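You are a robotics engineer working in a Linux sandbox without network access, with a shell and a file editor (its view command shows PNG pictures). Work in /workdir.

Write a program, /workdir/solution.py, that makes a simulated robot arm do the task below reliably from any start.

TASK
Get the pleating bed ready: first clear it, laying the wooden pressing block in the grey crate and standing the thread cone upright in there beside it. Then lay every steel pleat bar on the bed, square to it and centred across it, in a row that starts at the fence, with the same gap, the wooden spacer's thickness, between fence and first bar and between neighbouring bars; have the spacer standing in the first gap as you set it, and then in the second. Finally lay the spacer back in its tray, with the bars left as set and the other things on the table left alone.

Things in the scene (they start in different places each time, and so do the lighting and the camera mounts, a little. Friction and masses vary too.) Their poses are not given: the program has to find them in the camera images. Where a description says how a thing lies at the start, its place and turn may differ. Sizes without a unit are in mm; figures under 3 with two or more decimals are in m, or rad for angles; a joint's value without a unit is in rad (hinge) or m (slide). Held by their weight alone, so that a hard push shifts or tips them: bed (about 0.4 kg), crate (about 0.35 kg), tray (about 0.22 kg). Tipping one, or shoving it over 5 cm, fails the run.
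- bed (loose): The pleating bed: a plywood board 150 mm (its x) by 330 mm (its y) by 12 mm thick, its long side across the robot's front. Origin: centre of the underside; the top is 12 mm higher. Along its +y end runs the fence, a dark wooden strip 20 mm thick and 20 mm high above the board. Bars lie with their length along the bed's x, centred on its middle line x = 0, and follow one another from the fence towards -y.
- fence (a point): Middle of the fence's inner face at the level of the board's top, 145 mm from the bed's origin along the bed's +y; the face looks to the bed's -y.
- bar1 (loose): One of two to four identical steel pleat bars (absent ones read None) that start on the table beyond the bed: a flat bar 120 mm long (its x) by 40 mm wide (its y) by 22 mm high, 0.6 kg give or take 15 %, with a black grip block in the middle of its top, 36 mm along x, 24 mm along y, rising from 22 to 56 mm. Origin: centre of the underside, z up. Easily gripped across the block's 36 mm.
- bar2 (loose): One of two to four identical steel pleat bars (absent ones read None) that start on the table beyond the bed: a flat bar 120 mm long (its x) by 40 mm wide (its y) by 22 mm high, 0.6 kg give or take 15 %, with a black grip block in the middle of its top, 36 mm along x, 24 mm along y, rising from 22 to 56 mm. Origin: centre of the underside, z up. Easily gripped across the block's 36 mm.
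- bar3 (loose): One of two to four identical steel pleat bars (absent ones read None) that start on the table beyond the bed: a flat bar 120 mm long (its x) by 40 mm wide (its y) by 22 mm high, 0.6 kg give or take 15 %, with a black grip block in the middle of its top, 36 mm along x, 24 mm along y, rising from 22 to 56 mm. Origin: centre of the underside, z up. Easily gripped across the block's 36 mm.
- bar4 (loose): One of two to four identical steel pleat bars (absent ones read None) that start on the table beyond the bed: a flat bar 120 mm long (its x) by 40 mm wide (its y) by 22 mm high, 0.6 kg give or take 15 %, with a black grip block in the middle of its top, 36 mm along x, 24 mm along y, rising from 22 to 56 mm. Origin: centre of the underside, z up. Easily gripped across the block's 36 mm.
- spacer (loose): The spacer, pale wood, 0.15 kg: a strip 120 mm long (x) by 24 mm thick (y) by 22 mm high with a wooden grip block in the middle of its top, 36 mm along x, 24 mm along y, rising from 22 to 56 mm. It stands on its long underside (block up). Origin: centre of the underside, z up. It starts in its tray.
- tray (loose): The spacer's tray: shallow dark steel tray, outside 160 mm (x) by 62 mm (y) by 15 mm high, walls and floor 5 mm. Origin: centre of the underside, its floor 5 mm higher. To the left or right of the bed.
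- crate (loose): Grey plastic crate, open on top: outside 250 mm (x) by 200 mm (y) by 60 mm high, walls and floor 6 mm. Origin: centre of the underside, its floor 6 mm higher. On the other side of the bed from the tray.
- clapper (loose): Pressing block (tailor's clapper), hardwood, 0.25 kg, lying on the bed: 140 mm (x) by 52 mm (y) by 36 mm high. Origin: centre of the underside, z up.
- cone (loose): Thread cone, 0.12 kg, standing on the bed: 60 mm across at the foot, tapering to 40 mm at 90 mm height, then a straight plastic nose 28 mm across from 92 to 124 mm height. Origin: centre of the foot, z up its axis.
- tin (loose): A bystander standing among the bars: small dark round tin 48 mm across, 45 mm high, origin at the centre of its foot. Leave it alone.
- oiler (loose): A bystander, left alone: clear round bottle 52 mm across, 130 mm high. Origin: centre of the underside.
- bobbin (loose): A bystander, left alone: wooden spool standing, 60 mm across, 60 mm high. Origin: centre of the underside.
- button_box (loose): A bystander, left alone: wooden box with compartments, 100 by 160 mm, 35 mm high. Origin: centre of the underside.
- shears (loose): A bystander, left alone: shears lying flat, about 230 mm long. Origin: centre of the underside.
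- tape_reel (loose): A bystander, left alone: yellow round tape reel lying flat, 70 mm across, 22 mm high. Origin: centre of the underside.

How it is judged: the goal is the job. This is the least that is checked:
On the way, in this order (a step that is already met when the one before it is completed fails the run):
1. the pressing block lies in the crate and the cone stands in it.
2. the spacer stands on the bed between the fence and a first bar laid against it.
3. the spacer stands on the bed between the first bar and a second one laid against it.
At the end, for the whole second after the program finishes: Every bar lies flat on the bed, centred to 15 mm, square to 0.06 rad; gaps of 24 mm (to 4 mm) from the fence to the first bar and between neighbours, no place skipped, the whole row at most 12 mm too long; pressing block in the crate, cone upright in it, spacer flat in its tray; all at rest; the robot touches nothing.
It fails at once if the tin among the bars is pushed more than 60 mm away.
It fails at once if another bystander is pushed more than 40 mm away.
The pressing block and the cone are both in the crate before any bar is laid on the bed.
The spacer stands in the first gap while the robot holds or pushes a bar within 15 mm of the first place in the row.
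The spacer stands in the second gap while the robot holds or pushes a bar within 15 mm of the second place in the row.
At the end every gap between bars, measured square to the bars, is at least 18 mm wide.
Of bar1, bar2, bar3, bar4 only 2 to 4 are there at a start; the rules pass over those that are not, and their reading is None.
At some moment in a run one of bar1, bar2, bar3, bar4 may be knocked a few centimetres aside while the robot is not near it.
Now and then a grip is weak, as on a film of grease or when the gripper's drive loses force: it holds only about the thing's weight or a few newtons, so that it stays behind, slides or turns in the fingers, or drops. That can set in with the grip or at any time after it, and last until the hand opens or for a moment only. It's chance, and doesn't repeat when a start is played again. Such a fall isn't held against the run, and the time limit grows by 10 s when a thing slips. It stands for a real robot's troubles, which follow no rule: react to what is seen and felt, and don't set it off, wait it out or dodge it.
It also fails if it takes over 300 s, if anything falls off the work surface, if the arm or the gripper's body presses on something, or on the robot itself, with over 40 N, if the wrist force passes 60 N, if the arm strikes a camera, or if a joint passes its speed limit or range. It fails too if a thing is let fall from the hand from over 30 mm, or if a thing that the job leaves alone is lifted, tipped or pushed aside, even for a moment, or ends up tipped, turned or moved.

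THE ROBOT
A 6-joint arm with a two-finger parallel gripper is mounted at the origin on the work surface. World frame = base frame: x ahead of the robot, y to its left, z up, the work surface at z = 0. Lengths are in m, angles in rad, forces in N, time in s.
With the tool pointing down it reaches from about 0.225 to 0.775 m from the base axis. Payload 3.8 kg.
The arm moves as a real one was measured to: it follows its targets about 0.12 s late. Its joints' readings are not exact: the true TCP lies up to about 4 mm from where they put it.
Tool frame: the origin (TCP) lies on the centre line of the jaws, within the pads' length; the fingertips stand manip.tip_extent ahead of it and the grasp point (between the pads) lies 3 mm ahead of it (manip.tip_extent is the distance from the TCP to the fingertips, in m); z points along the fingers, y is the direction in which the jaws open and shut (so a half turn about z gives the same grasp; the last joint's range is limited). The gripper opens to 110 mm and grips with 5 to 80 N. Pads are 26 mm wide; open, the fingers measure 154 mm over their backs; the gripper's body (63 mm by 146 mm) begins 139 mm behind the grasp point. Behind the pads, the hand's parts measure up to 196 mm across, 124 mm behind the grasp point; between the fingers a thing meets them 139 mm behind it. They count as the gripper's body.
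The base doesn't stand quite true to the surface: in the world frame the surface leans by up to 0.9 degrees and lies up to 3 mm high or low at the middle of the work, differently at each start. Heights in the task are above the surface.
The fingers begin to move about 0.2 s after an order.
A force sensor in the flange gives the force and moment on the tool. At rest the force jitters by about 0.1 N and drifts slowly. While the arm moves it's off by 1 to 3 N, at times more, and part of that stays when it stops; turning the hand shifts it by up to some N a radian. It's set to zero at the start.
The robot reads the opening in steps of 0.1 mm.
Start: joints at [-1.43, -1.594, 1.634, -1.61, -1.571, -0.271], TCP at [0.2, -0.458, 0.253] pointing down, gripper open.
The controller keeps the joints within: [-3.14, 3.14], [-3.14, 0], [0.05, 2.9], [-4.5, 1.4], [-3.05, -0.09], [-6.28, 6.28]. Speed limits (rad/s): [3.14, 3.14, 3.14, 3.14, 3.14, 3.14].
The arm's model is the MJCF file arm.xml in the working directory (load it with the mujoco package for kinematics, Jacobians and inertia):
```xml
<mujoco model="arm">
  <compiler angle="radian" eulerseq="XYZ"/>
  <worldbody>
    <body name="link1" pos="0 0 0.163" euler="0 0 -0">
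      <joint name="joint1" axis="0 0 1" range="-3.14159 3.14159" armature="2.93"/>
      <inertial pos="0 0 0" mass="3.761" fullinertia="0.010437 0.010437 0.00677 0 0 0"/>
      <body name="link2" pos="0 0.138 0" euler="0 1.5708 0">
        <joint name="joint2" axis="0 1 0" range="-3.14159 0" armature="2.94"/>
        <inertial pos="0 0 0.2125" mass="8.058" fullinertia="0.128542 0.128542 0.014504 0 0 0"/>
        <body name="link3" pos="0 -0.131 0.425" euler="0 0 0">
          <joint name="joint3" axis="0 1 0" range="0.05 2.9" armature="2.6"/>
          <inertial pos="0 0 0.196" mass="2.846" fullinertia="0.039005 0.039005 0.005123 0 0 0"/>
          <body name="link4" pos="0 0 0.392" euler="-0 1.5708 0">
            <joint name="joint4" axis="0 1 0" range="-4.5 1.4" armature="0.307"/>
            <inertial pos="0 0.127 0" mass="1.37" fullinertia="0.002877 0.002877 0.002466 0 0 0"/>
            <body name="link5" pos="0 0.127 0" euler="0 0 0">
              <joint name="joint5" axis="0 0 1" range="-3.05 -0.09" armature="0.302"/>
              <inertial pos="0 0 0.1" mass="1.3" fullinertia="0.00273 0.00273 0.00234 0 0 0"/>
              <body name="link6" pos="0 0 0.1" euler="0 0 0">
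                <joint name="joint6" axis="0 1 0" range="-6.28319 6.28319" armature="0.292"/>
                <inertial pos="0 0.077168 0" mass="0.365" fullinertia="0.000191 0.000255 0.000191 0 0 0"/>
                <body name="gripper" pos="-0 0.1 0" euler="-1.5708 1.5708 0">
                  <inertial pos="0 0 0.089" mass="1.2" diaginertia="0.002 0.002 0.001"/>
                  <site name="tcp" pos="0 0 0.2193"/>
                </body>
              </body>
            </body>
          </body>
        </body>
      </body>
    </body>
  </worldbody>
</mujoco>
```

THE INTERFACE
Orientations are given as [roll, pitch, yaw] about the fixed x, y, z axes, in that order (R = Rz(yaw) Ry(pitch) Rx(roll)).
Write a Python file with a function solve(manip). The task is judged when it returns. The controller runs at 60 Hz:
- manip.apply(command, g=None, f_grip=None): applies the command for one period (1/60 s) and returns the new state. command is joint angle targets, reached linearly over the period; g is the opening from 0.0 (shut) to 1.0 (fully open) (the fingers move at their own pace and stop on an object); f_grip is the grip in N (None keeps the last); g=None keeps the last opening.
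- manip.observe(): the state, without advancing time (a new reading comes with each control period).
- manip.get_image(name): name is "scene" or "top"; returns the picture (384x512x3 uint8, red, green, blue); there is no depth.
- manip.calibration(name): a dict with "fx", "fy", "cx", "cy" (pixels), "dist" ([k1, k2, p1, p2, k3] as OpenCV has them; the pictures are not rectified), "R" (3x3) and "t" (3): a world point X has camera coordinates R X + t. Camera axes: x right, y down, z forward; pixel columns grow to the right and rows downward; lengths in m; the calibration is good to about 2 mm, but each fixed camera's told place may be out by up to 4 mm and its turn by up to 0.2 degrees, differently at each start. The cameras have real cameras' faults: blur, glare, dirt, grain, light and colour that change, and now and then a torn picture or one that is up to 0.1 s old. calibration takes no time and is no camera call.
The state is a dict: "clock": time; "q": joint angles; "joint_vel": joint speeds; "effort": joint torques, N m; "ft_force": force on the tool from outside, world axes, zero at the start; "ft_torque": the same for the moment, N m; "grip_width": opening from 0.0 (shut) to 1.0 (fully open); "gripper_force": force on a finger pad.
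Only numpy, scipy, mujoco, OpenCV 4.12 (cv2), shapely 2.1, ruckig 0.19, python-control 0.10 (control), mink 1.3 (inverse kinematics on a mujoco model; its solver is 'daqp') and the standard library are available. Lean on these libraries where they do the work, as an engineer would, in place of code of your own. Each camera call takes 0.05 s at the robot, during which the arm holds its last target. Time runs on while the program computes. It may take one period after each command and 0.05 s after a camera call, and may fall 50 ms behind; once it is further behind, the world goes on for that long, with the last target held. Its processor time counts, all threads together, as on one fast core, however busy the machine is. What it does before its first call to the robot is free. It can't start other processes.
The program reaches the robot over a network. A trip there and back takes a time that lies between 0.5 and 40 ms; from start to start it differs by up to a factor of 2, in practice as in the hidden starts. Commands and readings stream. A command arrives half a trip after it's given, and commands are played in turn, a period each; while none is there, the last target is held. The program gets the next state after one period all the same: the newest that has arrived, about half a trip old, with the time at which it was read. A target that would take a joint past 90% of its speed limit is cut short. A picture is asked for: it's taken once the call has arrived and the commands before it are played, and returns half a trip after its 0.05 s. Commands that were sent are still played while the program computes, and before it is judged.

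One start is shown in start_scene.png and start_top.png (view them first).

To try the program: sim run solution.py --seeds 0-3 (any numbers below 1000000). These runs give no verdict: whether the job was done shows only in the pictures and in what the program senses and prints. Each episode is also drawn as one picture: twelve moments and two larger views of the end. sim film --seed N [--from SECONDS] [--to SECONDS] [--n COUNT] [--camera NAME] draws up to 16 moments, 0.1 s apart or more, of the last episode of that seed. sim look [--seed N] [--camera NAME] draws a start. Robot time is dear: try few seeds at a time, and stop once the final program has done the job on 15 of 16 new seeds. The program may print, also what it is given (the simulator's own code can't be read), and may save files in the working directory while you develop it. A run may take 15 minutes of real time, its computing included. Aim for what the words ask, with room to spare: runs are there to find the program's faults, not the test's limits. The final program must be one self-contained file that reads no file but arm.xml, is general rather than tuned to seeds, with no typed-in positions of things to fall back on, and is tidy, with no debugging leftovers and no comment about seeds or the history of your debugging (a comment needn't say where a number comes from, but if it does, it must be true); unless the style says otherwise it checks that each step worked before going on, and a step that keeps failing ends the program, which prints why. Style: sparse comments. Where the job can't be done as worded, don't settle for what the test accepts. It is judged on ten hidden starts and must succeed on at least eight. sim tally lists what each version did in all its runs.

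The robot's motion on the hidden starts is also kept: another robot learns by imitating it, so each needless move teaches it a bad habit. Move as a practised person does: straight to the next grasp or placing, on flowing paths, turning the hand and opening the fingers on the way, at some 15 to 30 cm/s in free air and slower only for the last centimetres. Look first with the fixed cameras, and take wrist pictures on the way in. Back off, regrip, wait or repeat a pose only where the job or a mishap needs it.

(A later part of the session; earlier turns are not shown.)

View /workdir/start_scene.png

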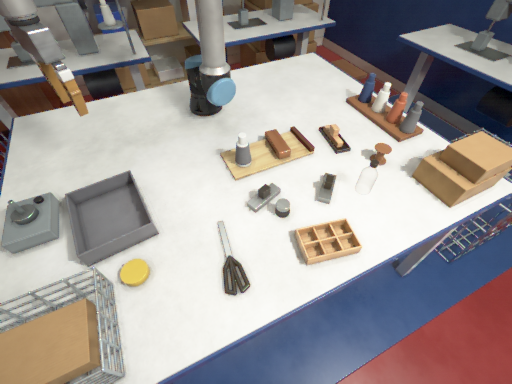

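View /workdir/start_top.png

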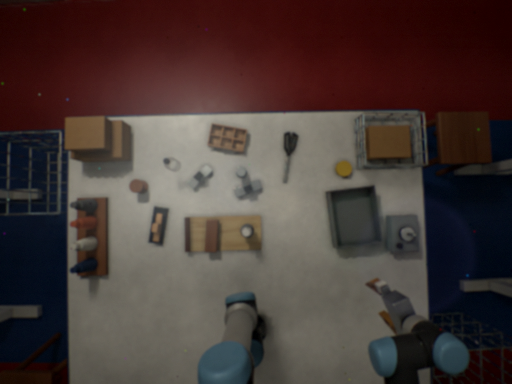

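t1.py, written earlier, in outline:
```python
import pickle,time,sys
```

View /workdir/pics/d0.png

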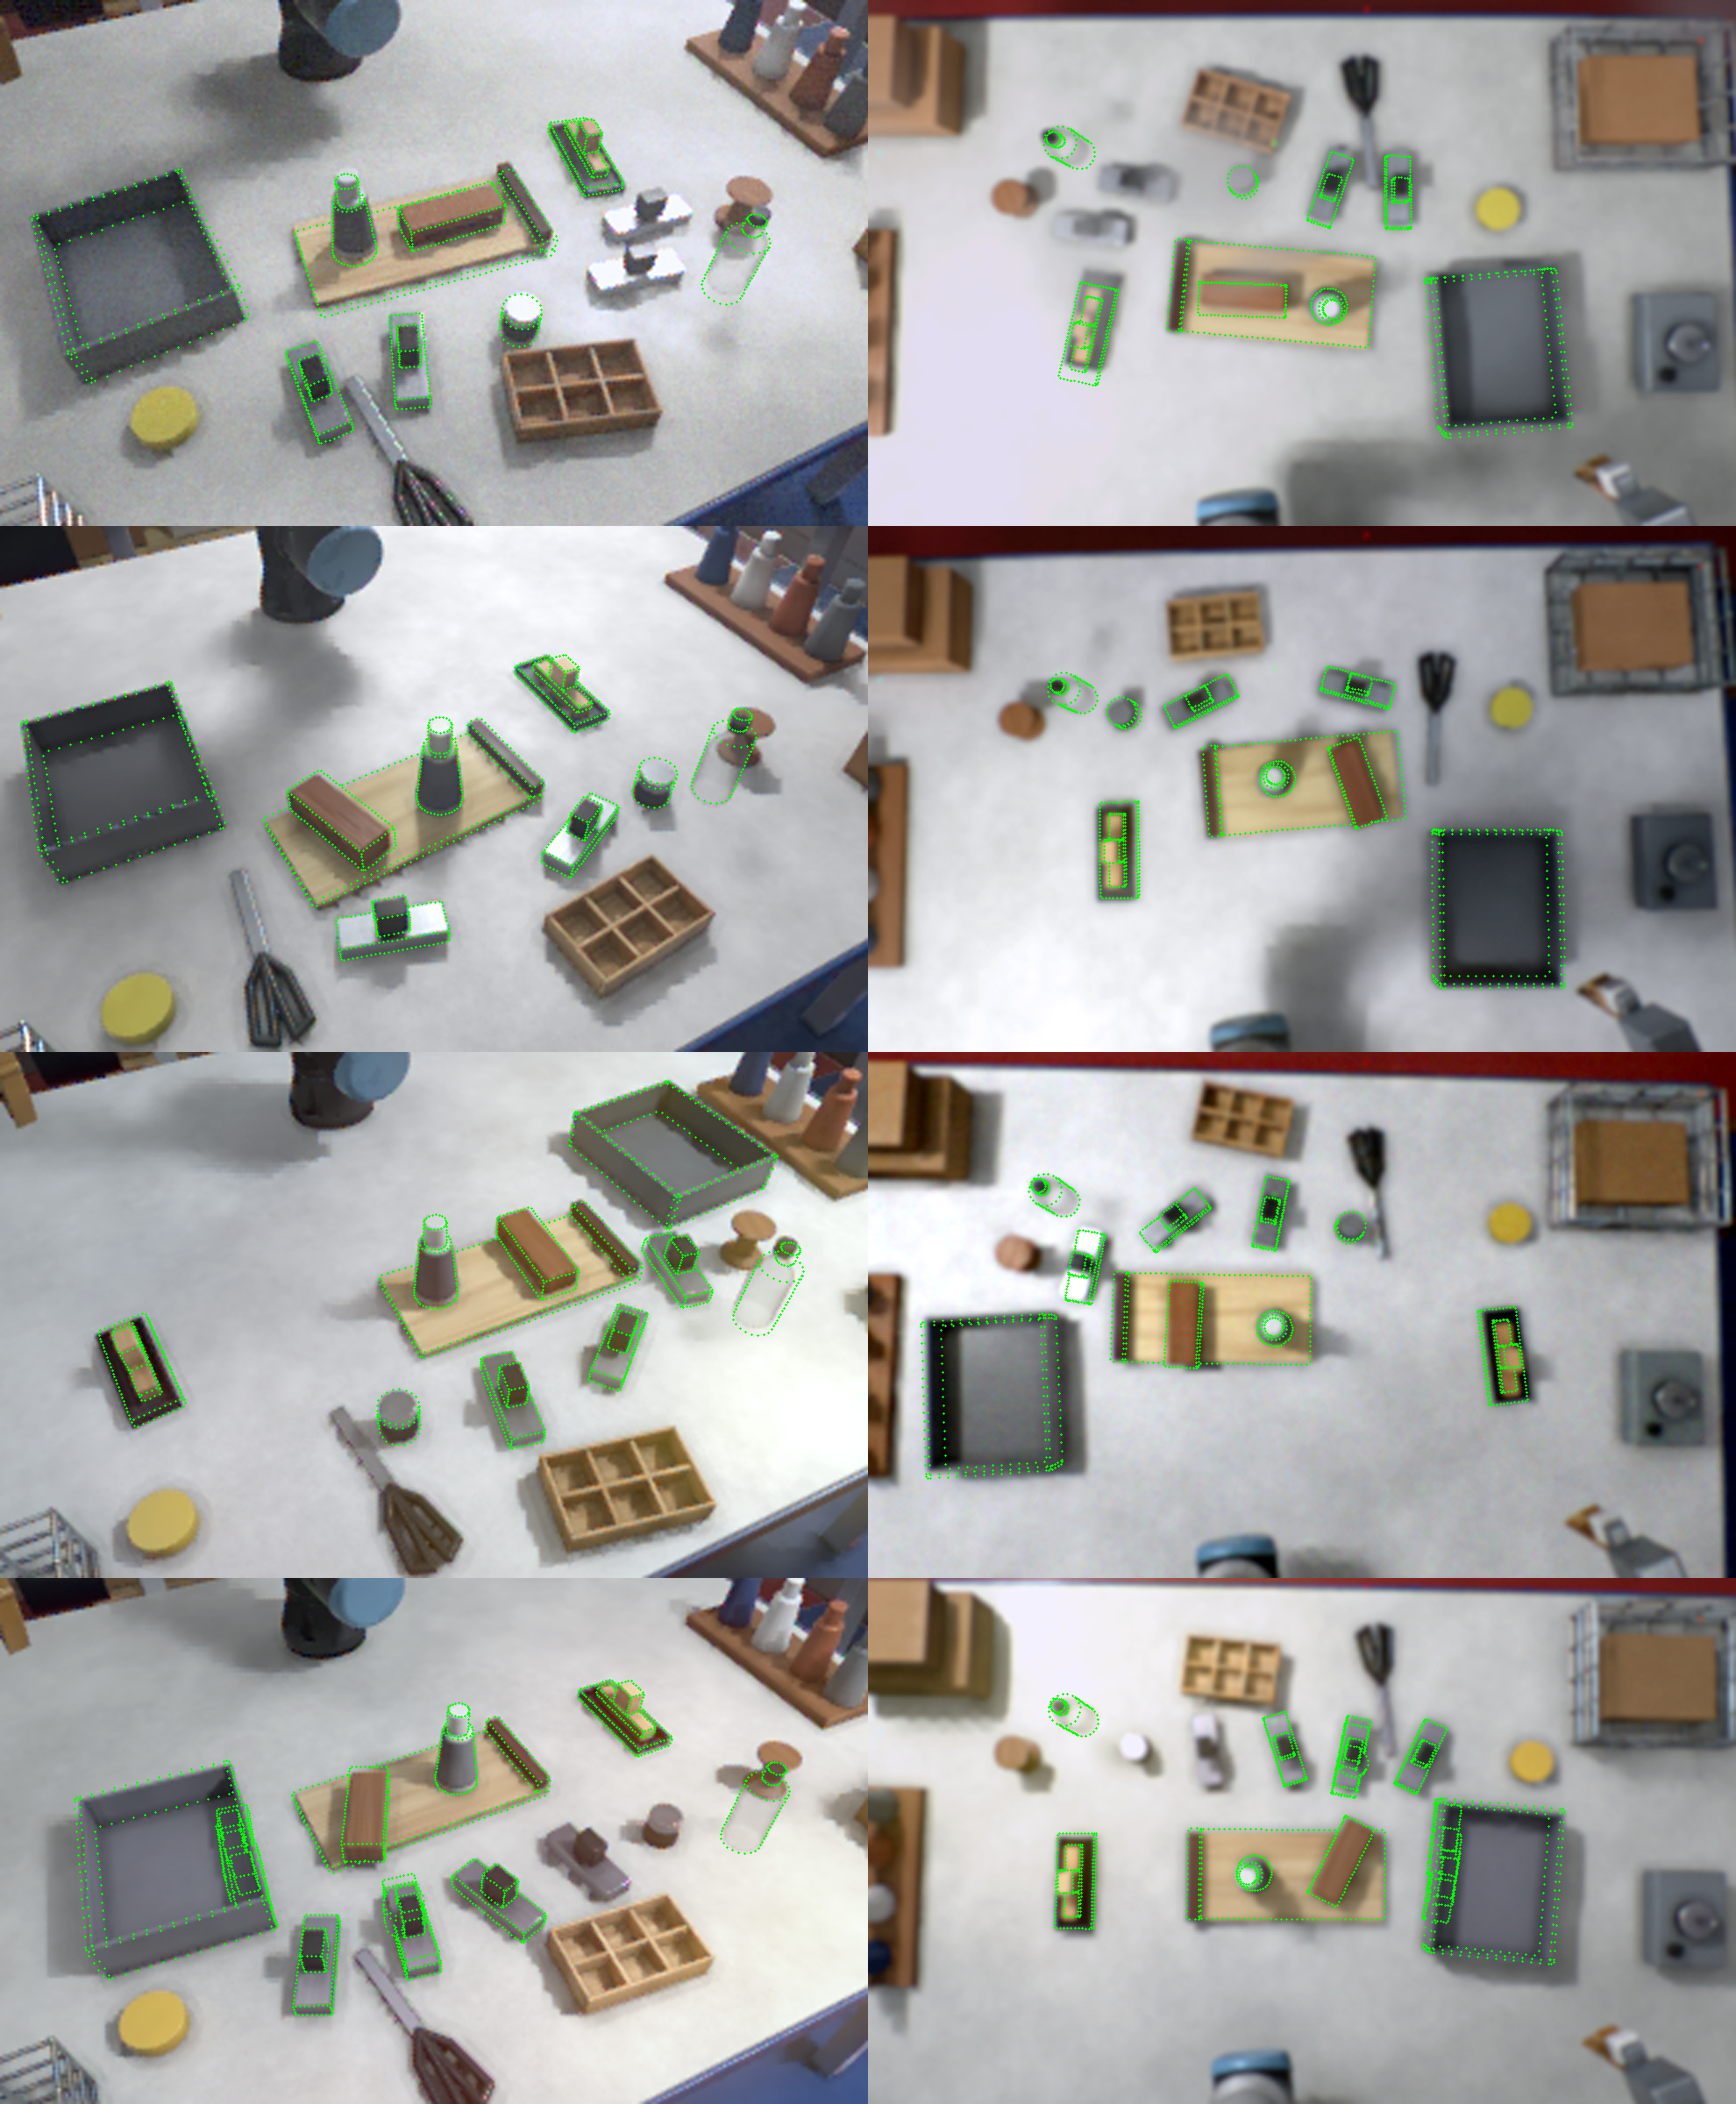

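```bash
cd /workdir; cat >> src/b_vision.py <<'E'

def sighting(thing, view, others):
    """The thing as one camera alone sees it, close to where it is thought to be."""
    xy = grid((0, 0), 0.01, 0.002)
    shifts = np.c_[xy, 0 * xy[:, 0]]
    trials = [Thing(thing.name, thing.shape, nudged(thing.T, rotvec=turn * UP))
              for turn in np.array([0, -4, 4]) * MM / thing.shape.radius]
    table = np.array([scores(trial, [view], others, shifts, 120) for trial in trials])
    i, j = np.unravel_index(table.argmax(), table.shape)
    trials[i].T = nudged(trials[i].T, shifts[j])
    return refine(trials[i], [view], others, reaches=(1.2, 1, 0.8))


def align_cameras(views, things):
    """Correct the cameras and the table's lean so that both cameras agree about the things.

    Leaves cameras and things in the table frame, and returns that frame's pose in the world.
    """
    seen = [[sighting(thing, view, [t for t in things if t is not thing]) for thing in things] for view in views]
    pixels = [view.camera.project(np.array([t.centre for t in row])) for view, row in zip(views, seen)]
    centres = np.array([t.centre for t in seen[0]])
    middle = pose((*centres.mean(0)[:2], 0))

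    def unpack(x):
        table = middle @ pose(x[0] * 2 * MM * UP, (*x[1:3] * 0.008, 0)) @ np.linalg.inv(middle)
        cameras = [pose(e[:3] * 2.3 * MM, e[3:] * 0.002) @ view.camera.T @ table
                   for view, e in zip(views, x[3:15].reshape(2, 6))]
        return table, cameras, np.c_[x[15:].reshape(-1, 2) * MM, np.zeros(len(things))]

    def residuals(x):
        _, cameras, shifts = unpack(x)
        misses = [view.camera.project(centres + shifts, T) - p for view, T, p in zip(views, cameras, pixels)]
        return np.concatenate([np.ravel(misses) / 0.2, x[:15]])

    table, cameras, shifts = unpack(least_squares(residuals, np.zeros(15 + 2 * len(things)), loss='soft_l1',
                                                  f_scale=1.5, ftol=1e-3, x_scale=10).x)
    for view, T in zip(views, cameras):
        view.camera.T = T
    for thing, sighted, shift in zip(things, seen[0], shifts):
        thing.T = nudged(sighted.T, shift)
    return table

E
cat > t2.py <<'E'
from t1 import *
np.set_printoptions(precision=2,suppress=True,linewidth=220)
st={}
for s in range(16):
    d=pickle.load(open(f'data/s{s}.pkl','rb'))
    V=[View(Camera(n,d['cal'][n],w),d['im'][n][:3]) for n,w in(('scene',1),('top',.5))]
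    B=search('bed',BED,V,np.c_[grid((.5,0),(.2,.25),.01),np.zeros(41*51)],yaws=np.arange(-.5,.51,.07),count=2)[0][1]
    xy=grid((.45,0),(.25,.6),.01);xy=xy[abs(xy[:,1]-B.T[1,3])>.22]
    cr=search('crate',CRATE,V,np.c_[xy,0*xy[:,0]],count=3)[0][1]
    xy=grid((.45,0),(.3,.6),.005);xy=xy[abs(xy[:,1]-B.T[1,3])>.18]
    tr=search('tray',FULL_TRAY,V,likely(V[0],xy,0,PALE,.04),count=3)[0][1]
    xy=transform(B.T,np.c_[grid((0,0),(.07,.15),.005),np.full(29*61,.012)])
    cl=search('cl',CLAPPER,V,xy,count=2)[0][1];co=search('co',CONE,V,xy,count=2)[0][1]
    T=[B,cr,tr,cl,co];t0=time.process_time();tb=align_cameras(V,T);t0=time.process_time()-t0
    xy=grid((.68,0),(.12,.45),.004)
    bars=[t for a,t in search('bar',BAR,V,np.c_[xy,0*xy[:,0]],count=10)]
    k=[]
    for b in bars:
        if not any(b.outline.buffer(-.003).intersects(o.outline) for o in k+T):k.append(b)
    k=k[:[4,2,3,4,4,2,4,3,2,2,3,2,3,3,4,3][s]];T+=k
    print(s,'%.2f'%t0,tb[2]*1e3,*[t.name+str(((sighting(t,V[0],[o for o in T if o is not t]).centre-sighting(t,V[1],[o for o in T if o is not t]).centre)[:2]*1e3).round(1)) for t in T])
    for t in T:
      for v in V:
        i=t.shape.spots_from(t.local(v.camera.eye));p=transform(t.T,t.shape.spots[i]);f=v.unhidden(p,[o for o in T if o is not t])
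        c=sample(v.balanced,*v.camera.project(p).T[:,None])[0];l=c.mean(1);x=np.c_[l,(c[:,0]-c[:,2])/(l+.1),(c[:,0]-c[:,1])/(l+.1),(c[:,0]-2*c[:,1]+c[:,2])/(l+.1)]
        for L in set(t.shape.looks[i][f]): st.setdefault((t.name,int(L),v.camera.name),[]).append(np.median(x[f&(t.shape.looks[i]==L)],0))
for k in sorted(st): print(k,*np.percentile(st[k],[0,15,50,85,100],axis=0).T)
E
export OMP_NUM_THREADS=1 OPENBLAS_NUM_THREADS=1; python t2.py
```

```text
0 0.09 [   1.04    0.12 1000.      0.79] bed[-4.   6.6] crate[-0.2  0.8] tray[-6.8  6.1] cl[-3.2  5.1] co[-1.9  1.2] bar[-0.7  0.8] bar[1.4 3.4] bar[-5.3  4.1] bar[-3.8 10.3]
1 0.09 [  -3.06   -0.75 1000.      0.58] bed[1.7 2.1] crate[ 0.1 -1.1] tray[-0.9 -0.1] cl[ 0.4 -1.9] co[ 5.2 -2.7] bar[ 4.9 -3.4] bar[1.8 2.5]
2 0.10 [  4.19  14.7  999.88  -2.49] bed[-1.8 10.2] crate[3.4 7. ] tray[-0.2  3. ] cl[-0.1 -0.2] co[-1.2 -2.6] bar[-2.  -2.7] bar[ 0.2 -1.9] bar[-1.6 -2.5]
3 0.09 [ -1.79   4.35 999.99   0.19] bed[-2.8  2. ] crate[-3.5  2.1] tray[ 0.  -0.7] cl[4.3 0. ] co[-0.3 -0.5] bar[-4.2 -0.4] bar[-3.   1.8] bar[-4.8  1.4] bar[8.  7.7]
4 0.09 [  -1.12   -0.14 1000.      1.54] bed[0.1 2.8] crate[-1.5 -1.1] tray[-0.3  0.7] cl[ 3.4 -1. ] co[-0.6  0.9] bar[0.7 3. ] bar[ 0.8 -0. ] bar[1.2 1.6] bar[2.9 0.5]
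5 0.08 [ -3.5   11.97 999.92   1.55] bed[1.2 1.3] crate[-3.3  3.3] tray[3.6 1. ] cl[ 1.  -2.6] co[ 0.6 -1. ] bar[1.4 5.4] bar[1.1 3.1]
6 0.08 [  2.25  -3.59 999.99  -0.96] bed[2.2 0.4] crate[0.2 1.1] tray[-2.6 -0.8] cl[-4.3 -2. ] co[1.8 0.2] bar[2.2 1.1] bar[2.2 1.6] bar[2.9 2.9] bar[ 0.6 -2.6]
7 0.08 [  0.7    3.84 999.99   0.27] bed[-1.6  1.2] crate[ 0.3 -1. ] tray[-0.7 -0.3] cl[5.3 1.2] co[-0.  -3.4] bar[ 0.9 -1.8] bar[-1.8 -0.3] bar[ 6.9 -2. ]
8 0.09 [ -7.6   -2.74 999.97   3.12] bed[-0.5  0.9] crate[-0.9 -3.3] tray[-0.5  0.4] cl[ 1.6 -0.3] co[2.6 2.2] bar[ 2.5 -0.6] bar[2.  1.9]
9 0.08 [ -8.04   5.36 999.95   4.55] bed[-0.5  2.1] crate[-2.5 -1.7] tray[-0.8  1.5] cl[2.5 1.4] co[-0.  -3.6] bar[-1.9 -2.5] bar[ 1.5 -1.4]
10 0.09 [ -2.49   5.71 999.98   1.42] bed[1.9 3.1] crate[-0.9 -0.9] tray[-1.   0.2] cl[-0.   0.9] co[-0.  -1.4] bar[ 1.9 -1.7] bar[ 1.9 -0.6] bar[-2.   3.9]
11 0.09 [ -5.9   -0.18 999.98   2.13] bed[-1.3 -0.2] crate[ 0.2 -1.7] tray[0.2 0.7] cl[7.3 1.5] co[-1.9  1.4] bar[-4. -1.] bar[-0.8 -5.4]
12 0.09 [  0.27 -10.77 999.94  -0.69] bed[-1.9  3.6] crate[ 0.4 -0.6] tray[ 0.4 -1.4] cl[2.3 0. ] co[0.5 2.3] bar[1.3 3.9] bar[-1.   3.4] bar[-2.7  4.6]
13 0.08 [  -0.48   -0.67 1000.      0.56] bed[ 1.8 10.2] crate[1.3 1.2] tray[0.7 0.6] cl[-2.3 -6.3] co[-0.1 -4. ] bar[3.9 1.1] bar[5.2 3.8] bar[4.1 9.4]
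14 0.09 [  2.59   3.75 999.99  -1.41] bed[-0.7  1.5] crate[1.9 1.1] tray[0.4 0.4] cl[ 5.2 -4.2] co[-2.9  0.3] bar[-3.7  3.2] bar[6.  5.7] bar[-0.8  4. ] bar[ 2.7 -5. ]
15 0.09 [  0.27  10.92 999.94  -0.72] bed[-2.2  0.7] crate[-0.1  1.1] tray[ 1.8 -0.5] cl[ 2.4 -0.2] co[ 1.1 -0.4] bar[-3.5  3. ] bar[0.4 3.4] bar[-4.8  0.8]
('bar', 0, 'scene') [0.23 0.29 0.36 0.46 0.76] [-0.09 -0.05 -0.01  0.12  0.35] [-0.04 -0.01  0.02  0.08  0.22] [-0.13  0.01  0.04  0.09  0.2 ]
('bar', 0, 'top') [0.03 0.24 0.31 0.43 0.54] [-0.09 -0.05 -0.01  0.04  0.37] [-0.04 -0.02  0.01  0.04  0.1 ] [-0.19 -0.02  0.01  0.05  0.13]
('bar', 2, 'scene') [0.4  0.57 0.66 0.95 1.41] [-0.18 -0.07 -0.04 -0.01  0.07] [-0.07 -0.03 -0.01  0.02  0.09] [-0.04  0.    0.04  0.07  0.12]
('bar', 2, 'top') [0.51 0.59 0.68 0.87 1.4 ] [-0.15 -0.09 -0.05 -0.02  0.01] [-0.05 -0.03 -0.02  0.02  0.03] [-0.08 -0.01  0.03  0.08  0.09]
('bed', 3, 'scene') [0.66 0.71 0.78 0.89 0.91] [0.19 0.22 0.26 0.3  0.31] [0.06 0.08 0.1  0.14 0.15] [-0.12 -0.08 -0.05 -0.01  0.  ]
('bed', 3, 'top') [0.43 0.72 0.79 0.9  0.97] [0.09 0.28 0.33 0.37 0.58] [0.   0.08 0.12 0.17 0.22] [-0.18 -0.13 -0.08 -0.03  0.  ]
('bed', 4, 'scene') [0.2  0.31 0.38 0.47 0.54] [0.06 0.15 0.36 0.43 0.48] [0.09 0.11 0.26 0.31 0.37] [-0.    0.06  0.13  0.2   0.24]
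('bed', 4, 'top') [0.04 0.25 0.33 0.46 0.52] [0.15 0.23 0.37 0.5  0.88] [0.13 0.19 0.26 0.36 0.87] [0.05 0.11 0.16 0.21 0.83]
('cl', 4, 'scene') [0.49 0.5  0.51 0.59 0.68] [0.29 0.32 0.43 0.53 0.62] [0.18 0.21 0.27 0.32 0.35] [0.02 0.09 0.11 0.12 0.14]
('cl', 4, 'top') [0.23 0.4  0.49 0.62 0.71] [0.31 0.44 0.57 0.73 1.35] [0.22 0.27 0.34 0.41 0.76] [0.03 0.06 0.11 0.16 0.18]
('co', 2, 'scene') [0.32 0.36 0.43 0.55 0.62] [-0.09 -0.06 -0.04  0.02  0.21] [-0.02 -0.01  0.01  0.04  0.15] [0.03 0.03 0.05 0.08 0.12]
('co', 5, 'scene') [0.57 0.61 0.71 0.96 1.06] [-0.06 -0.02  0.    0.03  0.03] [-0.02 -0.01  0.01  0.02  0.03] [-0.03  0.    0.02  0.03  0.05]
('co', 5, 'top') [0.9  1.   1.06 1.15 1.21] [-0.08 -0.05 -0.01  0.    0.03] [-0.04 -0.01 -0.    0.01  0.02] [-0.06 -0.01  0.01  0.03  0.06]
('crate', 1, 'scene') [0.37 0.44 0.48 0.54 0.66] [-0.09 -0.08 -0.06 -0.03  0.05] [-0.04 -0.03 -0.02 -0.    0.01] [-0.04  0.01  0.02  0.05  0.06]
('crate', 1, 'top') [0.23 0.39 0.45 0.62 0.86] [-0.14 -0.1  -0.06 -0.03  0.  ] [-0.06 -0.05 -0.02 -0.    0.  ] [-0.06 -0.02  0.    0.03  0.07]
('tray', 0, 'scene') [0.17 0.26 0.35 0.44 0.5 ] [-0.04 -0.01  0.06  0.19  0.53] [0.02 0.03 0.07 0.18 0.31] [0.   0.03 0.05 0.12 0.19]
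('tray', 0, 'top') [0.16 0.21 0.3  0.55 0.64] [-0.05  0.    0.08  0.36  0.54] [0.   0.02 0.07 0.14 0.28] [-0.09 -0.05  0.01  0.06  0.11]
('tray', 3, 'scene') [0.51 0.53 0.61 0.68 0.75] [0.22 0.27 0.35 0.41 0.45] [0.11 0.13 0.18 0.19 0.22] [-0.04 -0.03  0.01  0.03  0.05]
('tray', 3, 'top') [0.43 0.54 0.65 0.82 0.93] [0.19 0.27 0.43 0.58 0.63] [0.01 0.14 0.19 0.26 0.3 ] [-0.12 -0.08 -0.04  0.02  0.04]
```

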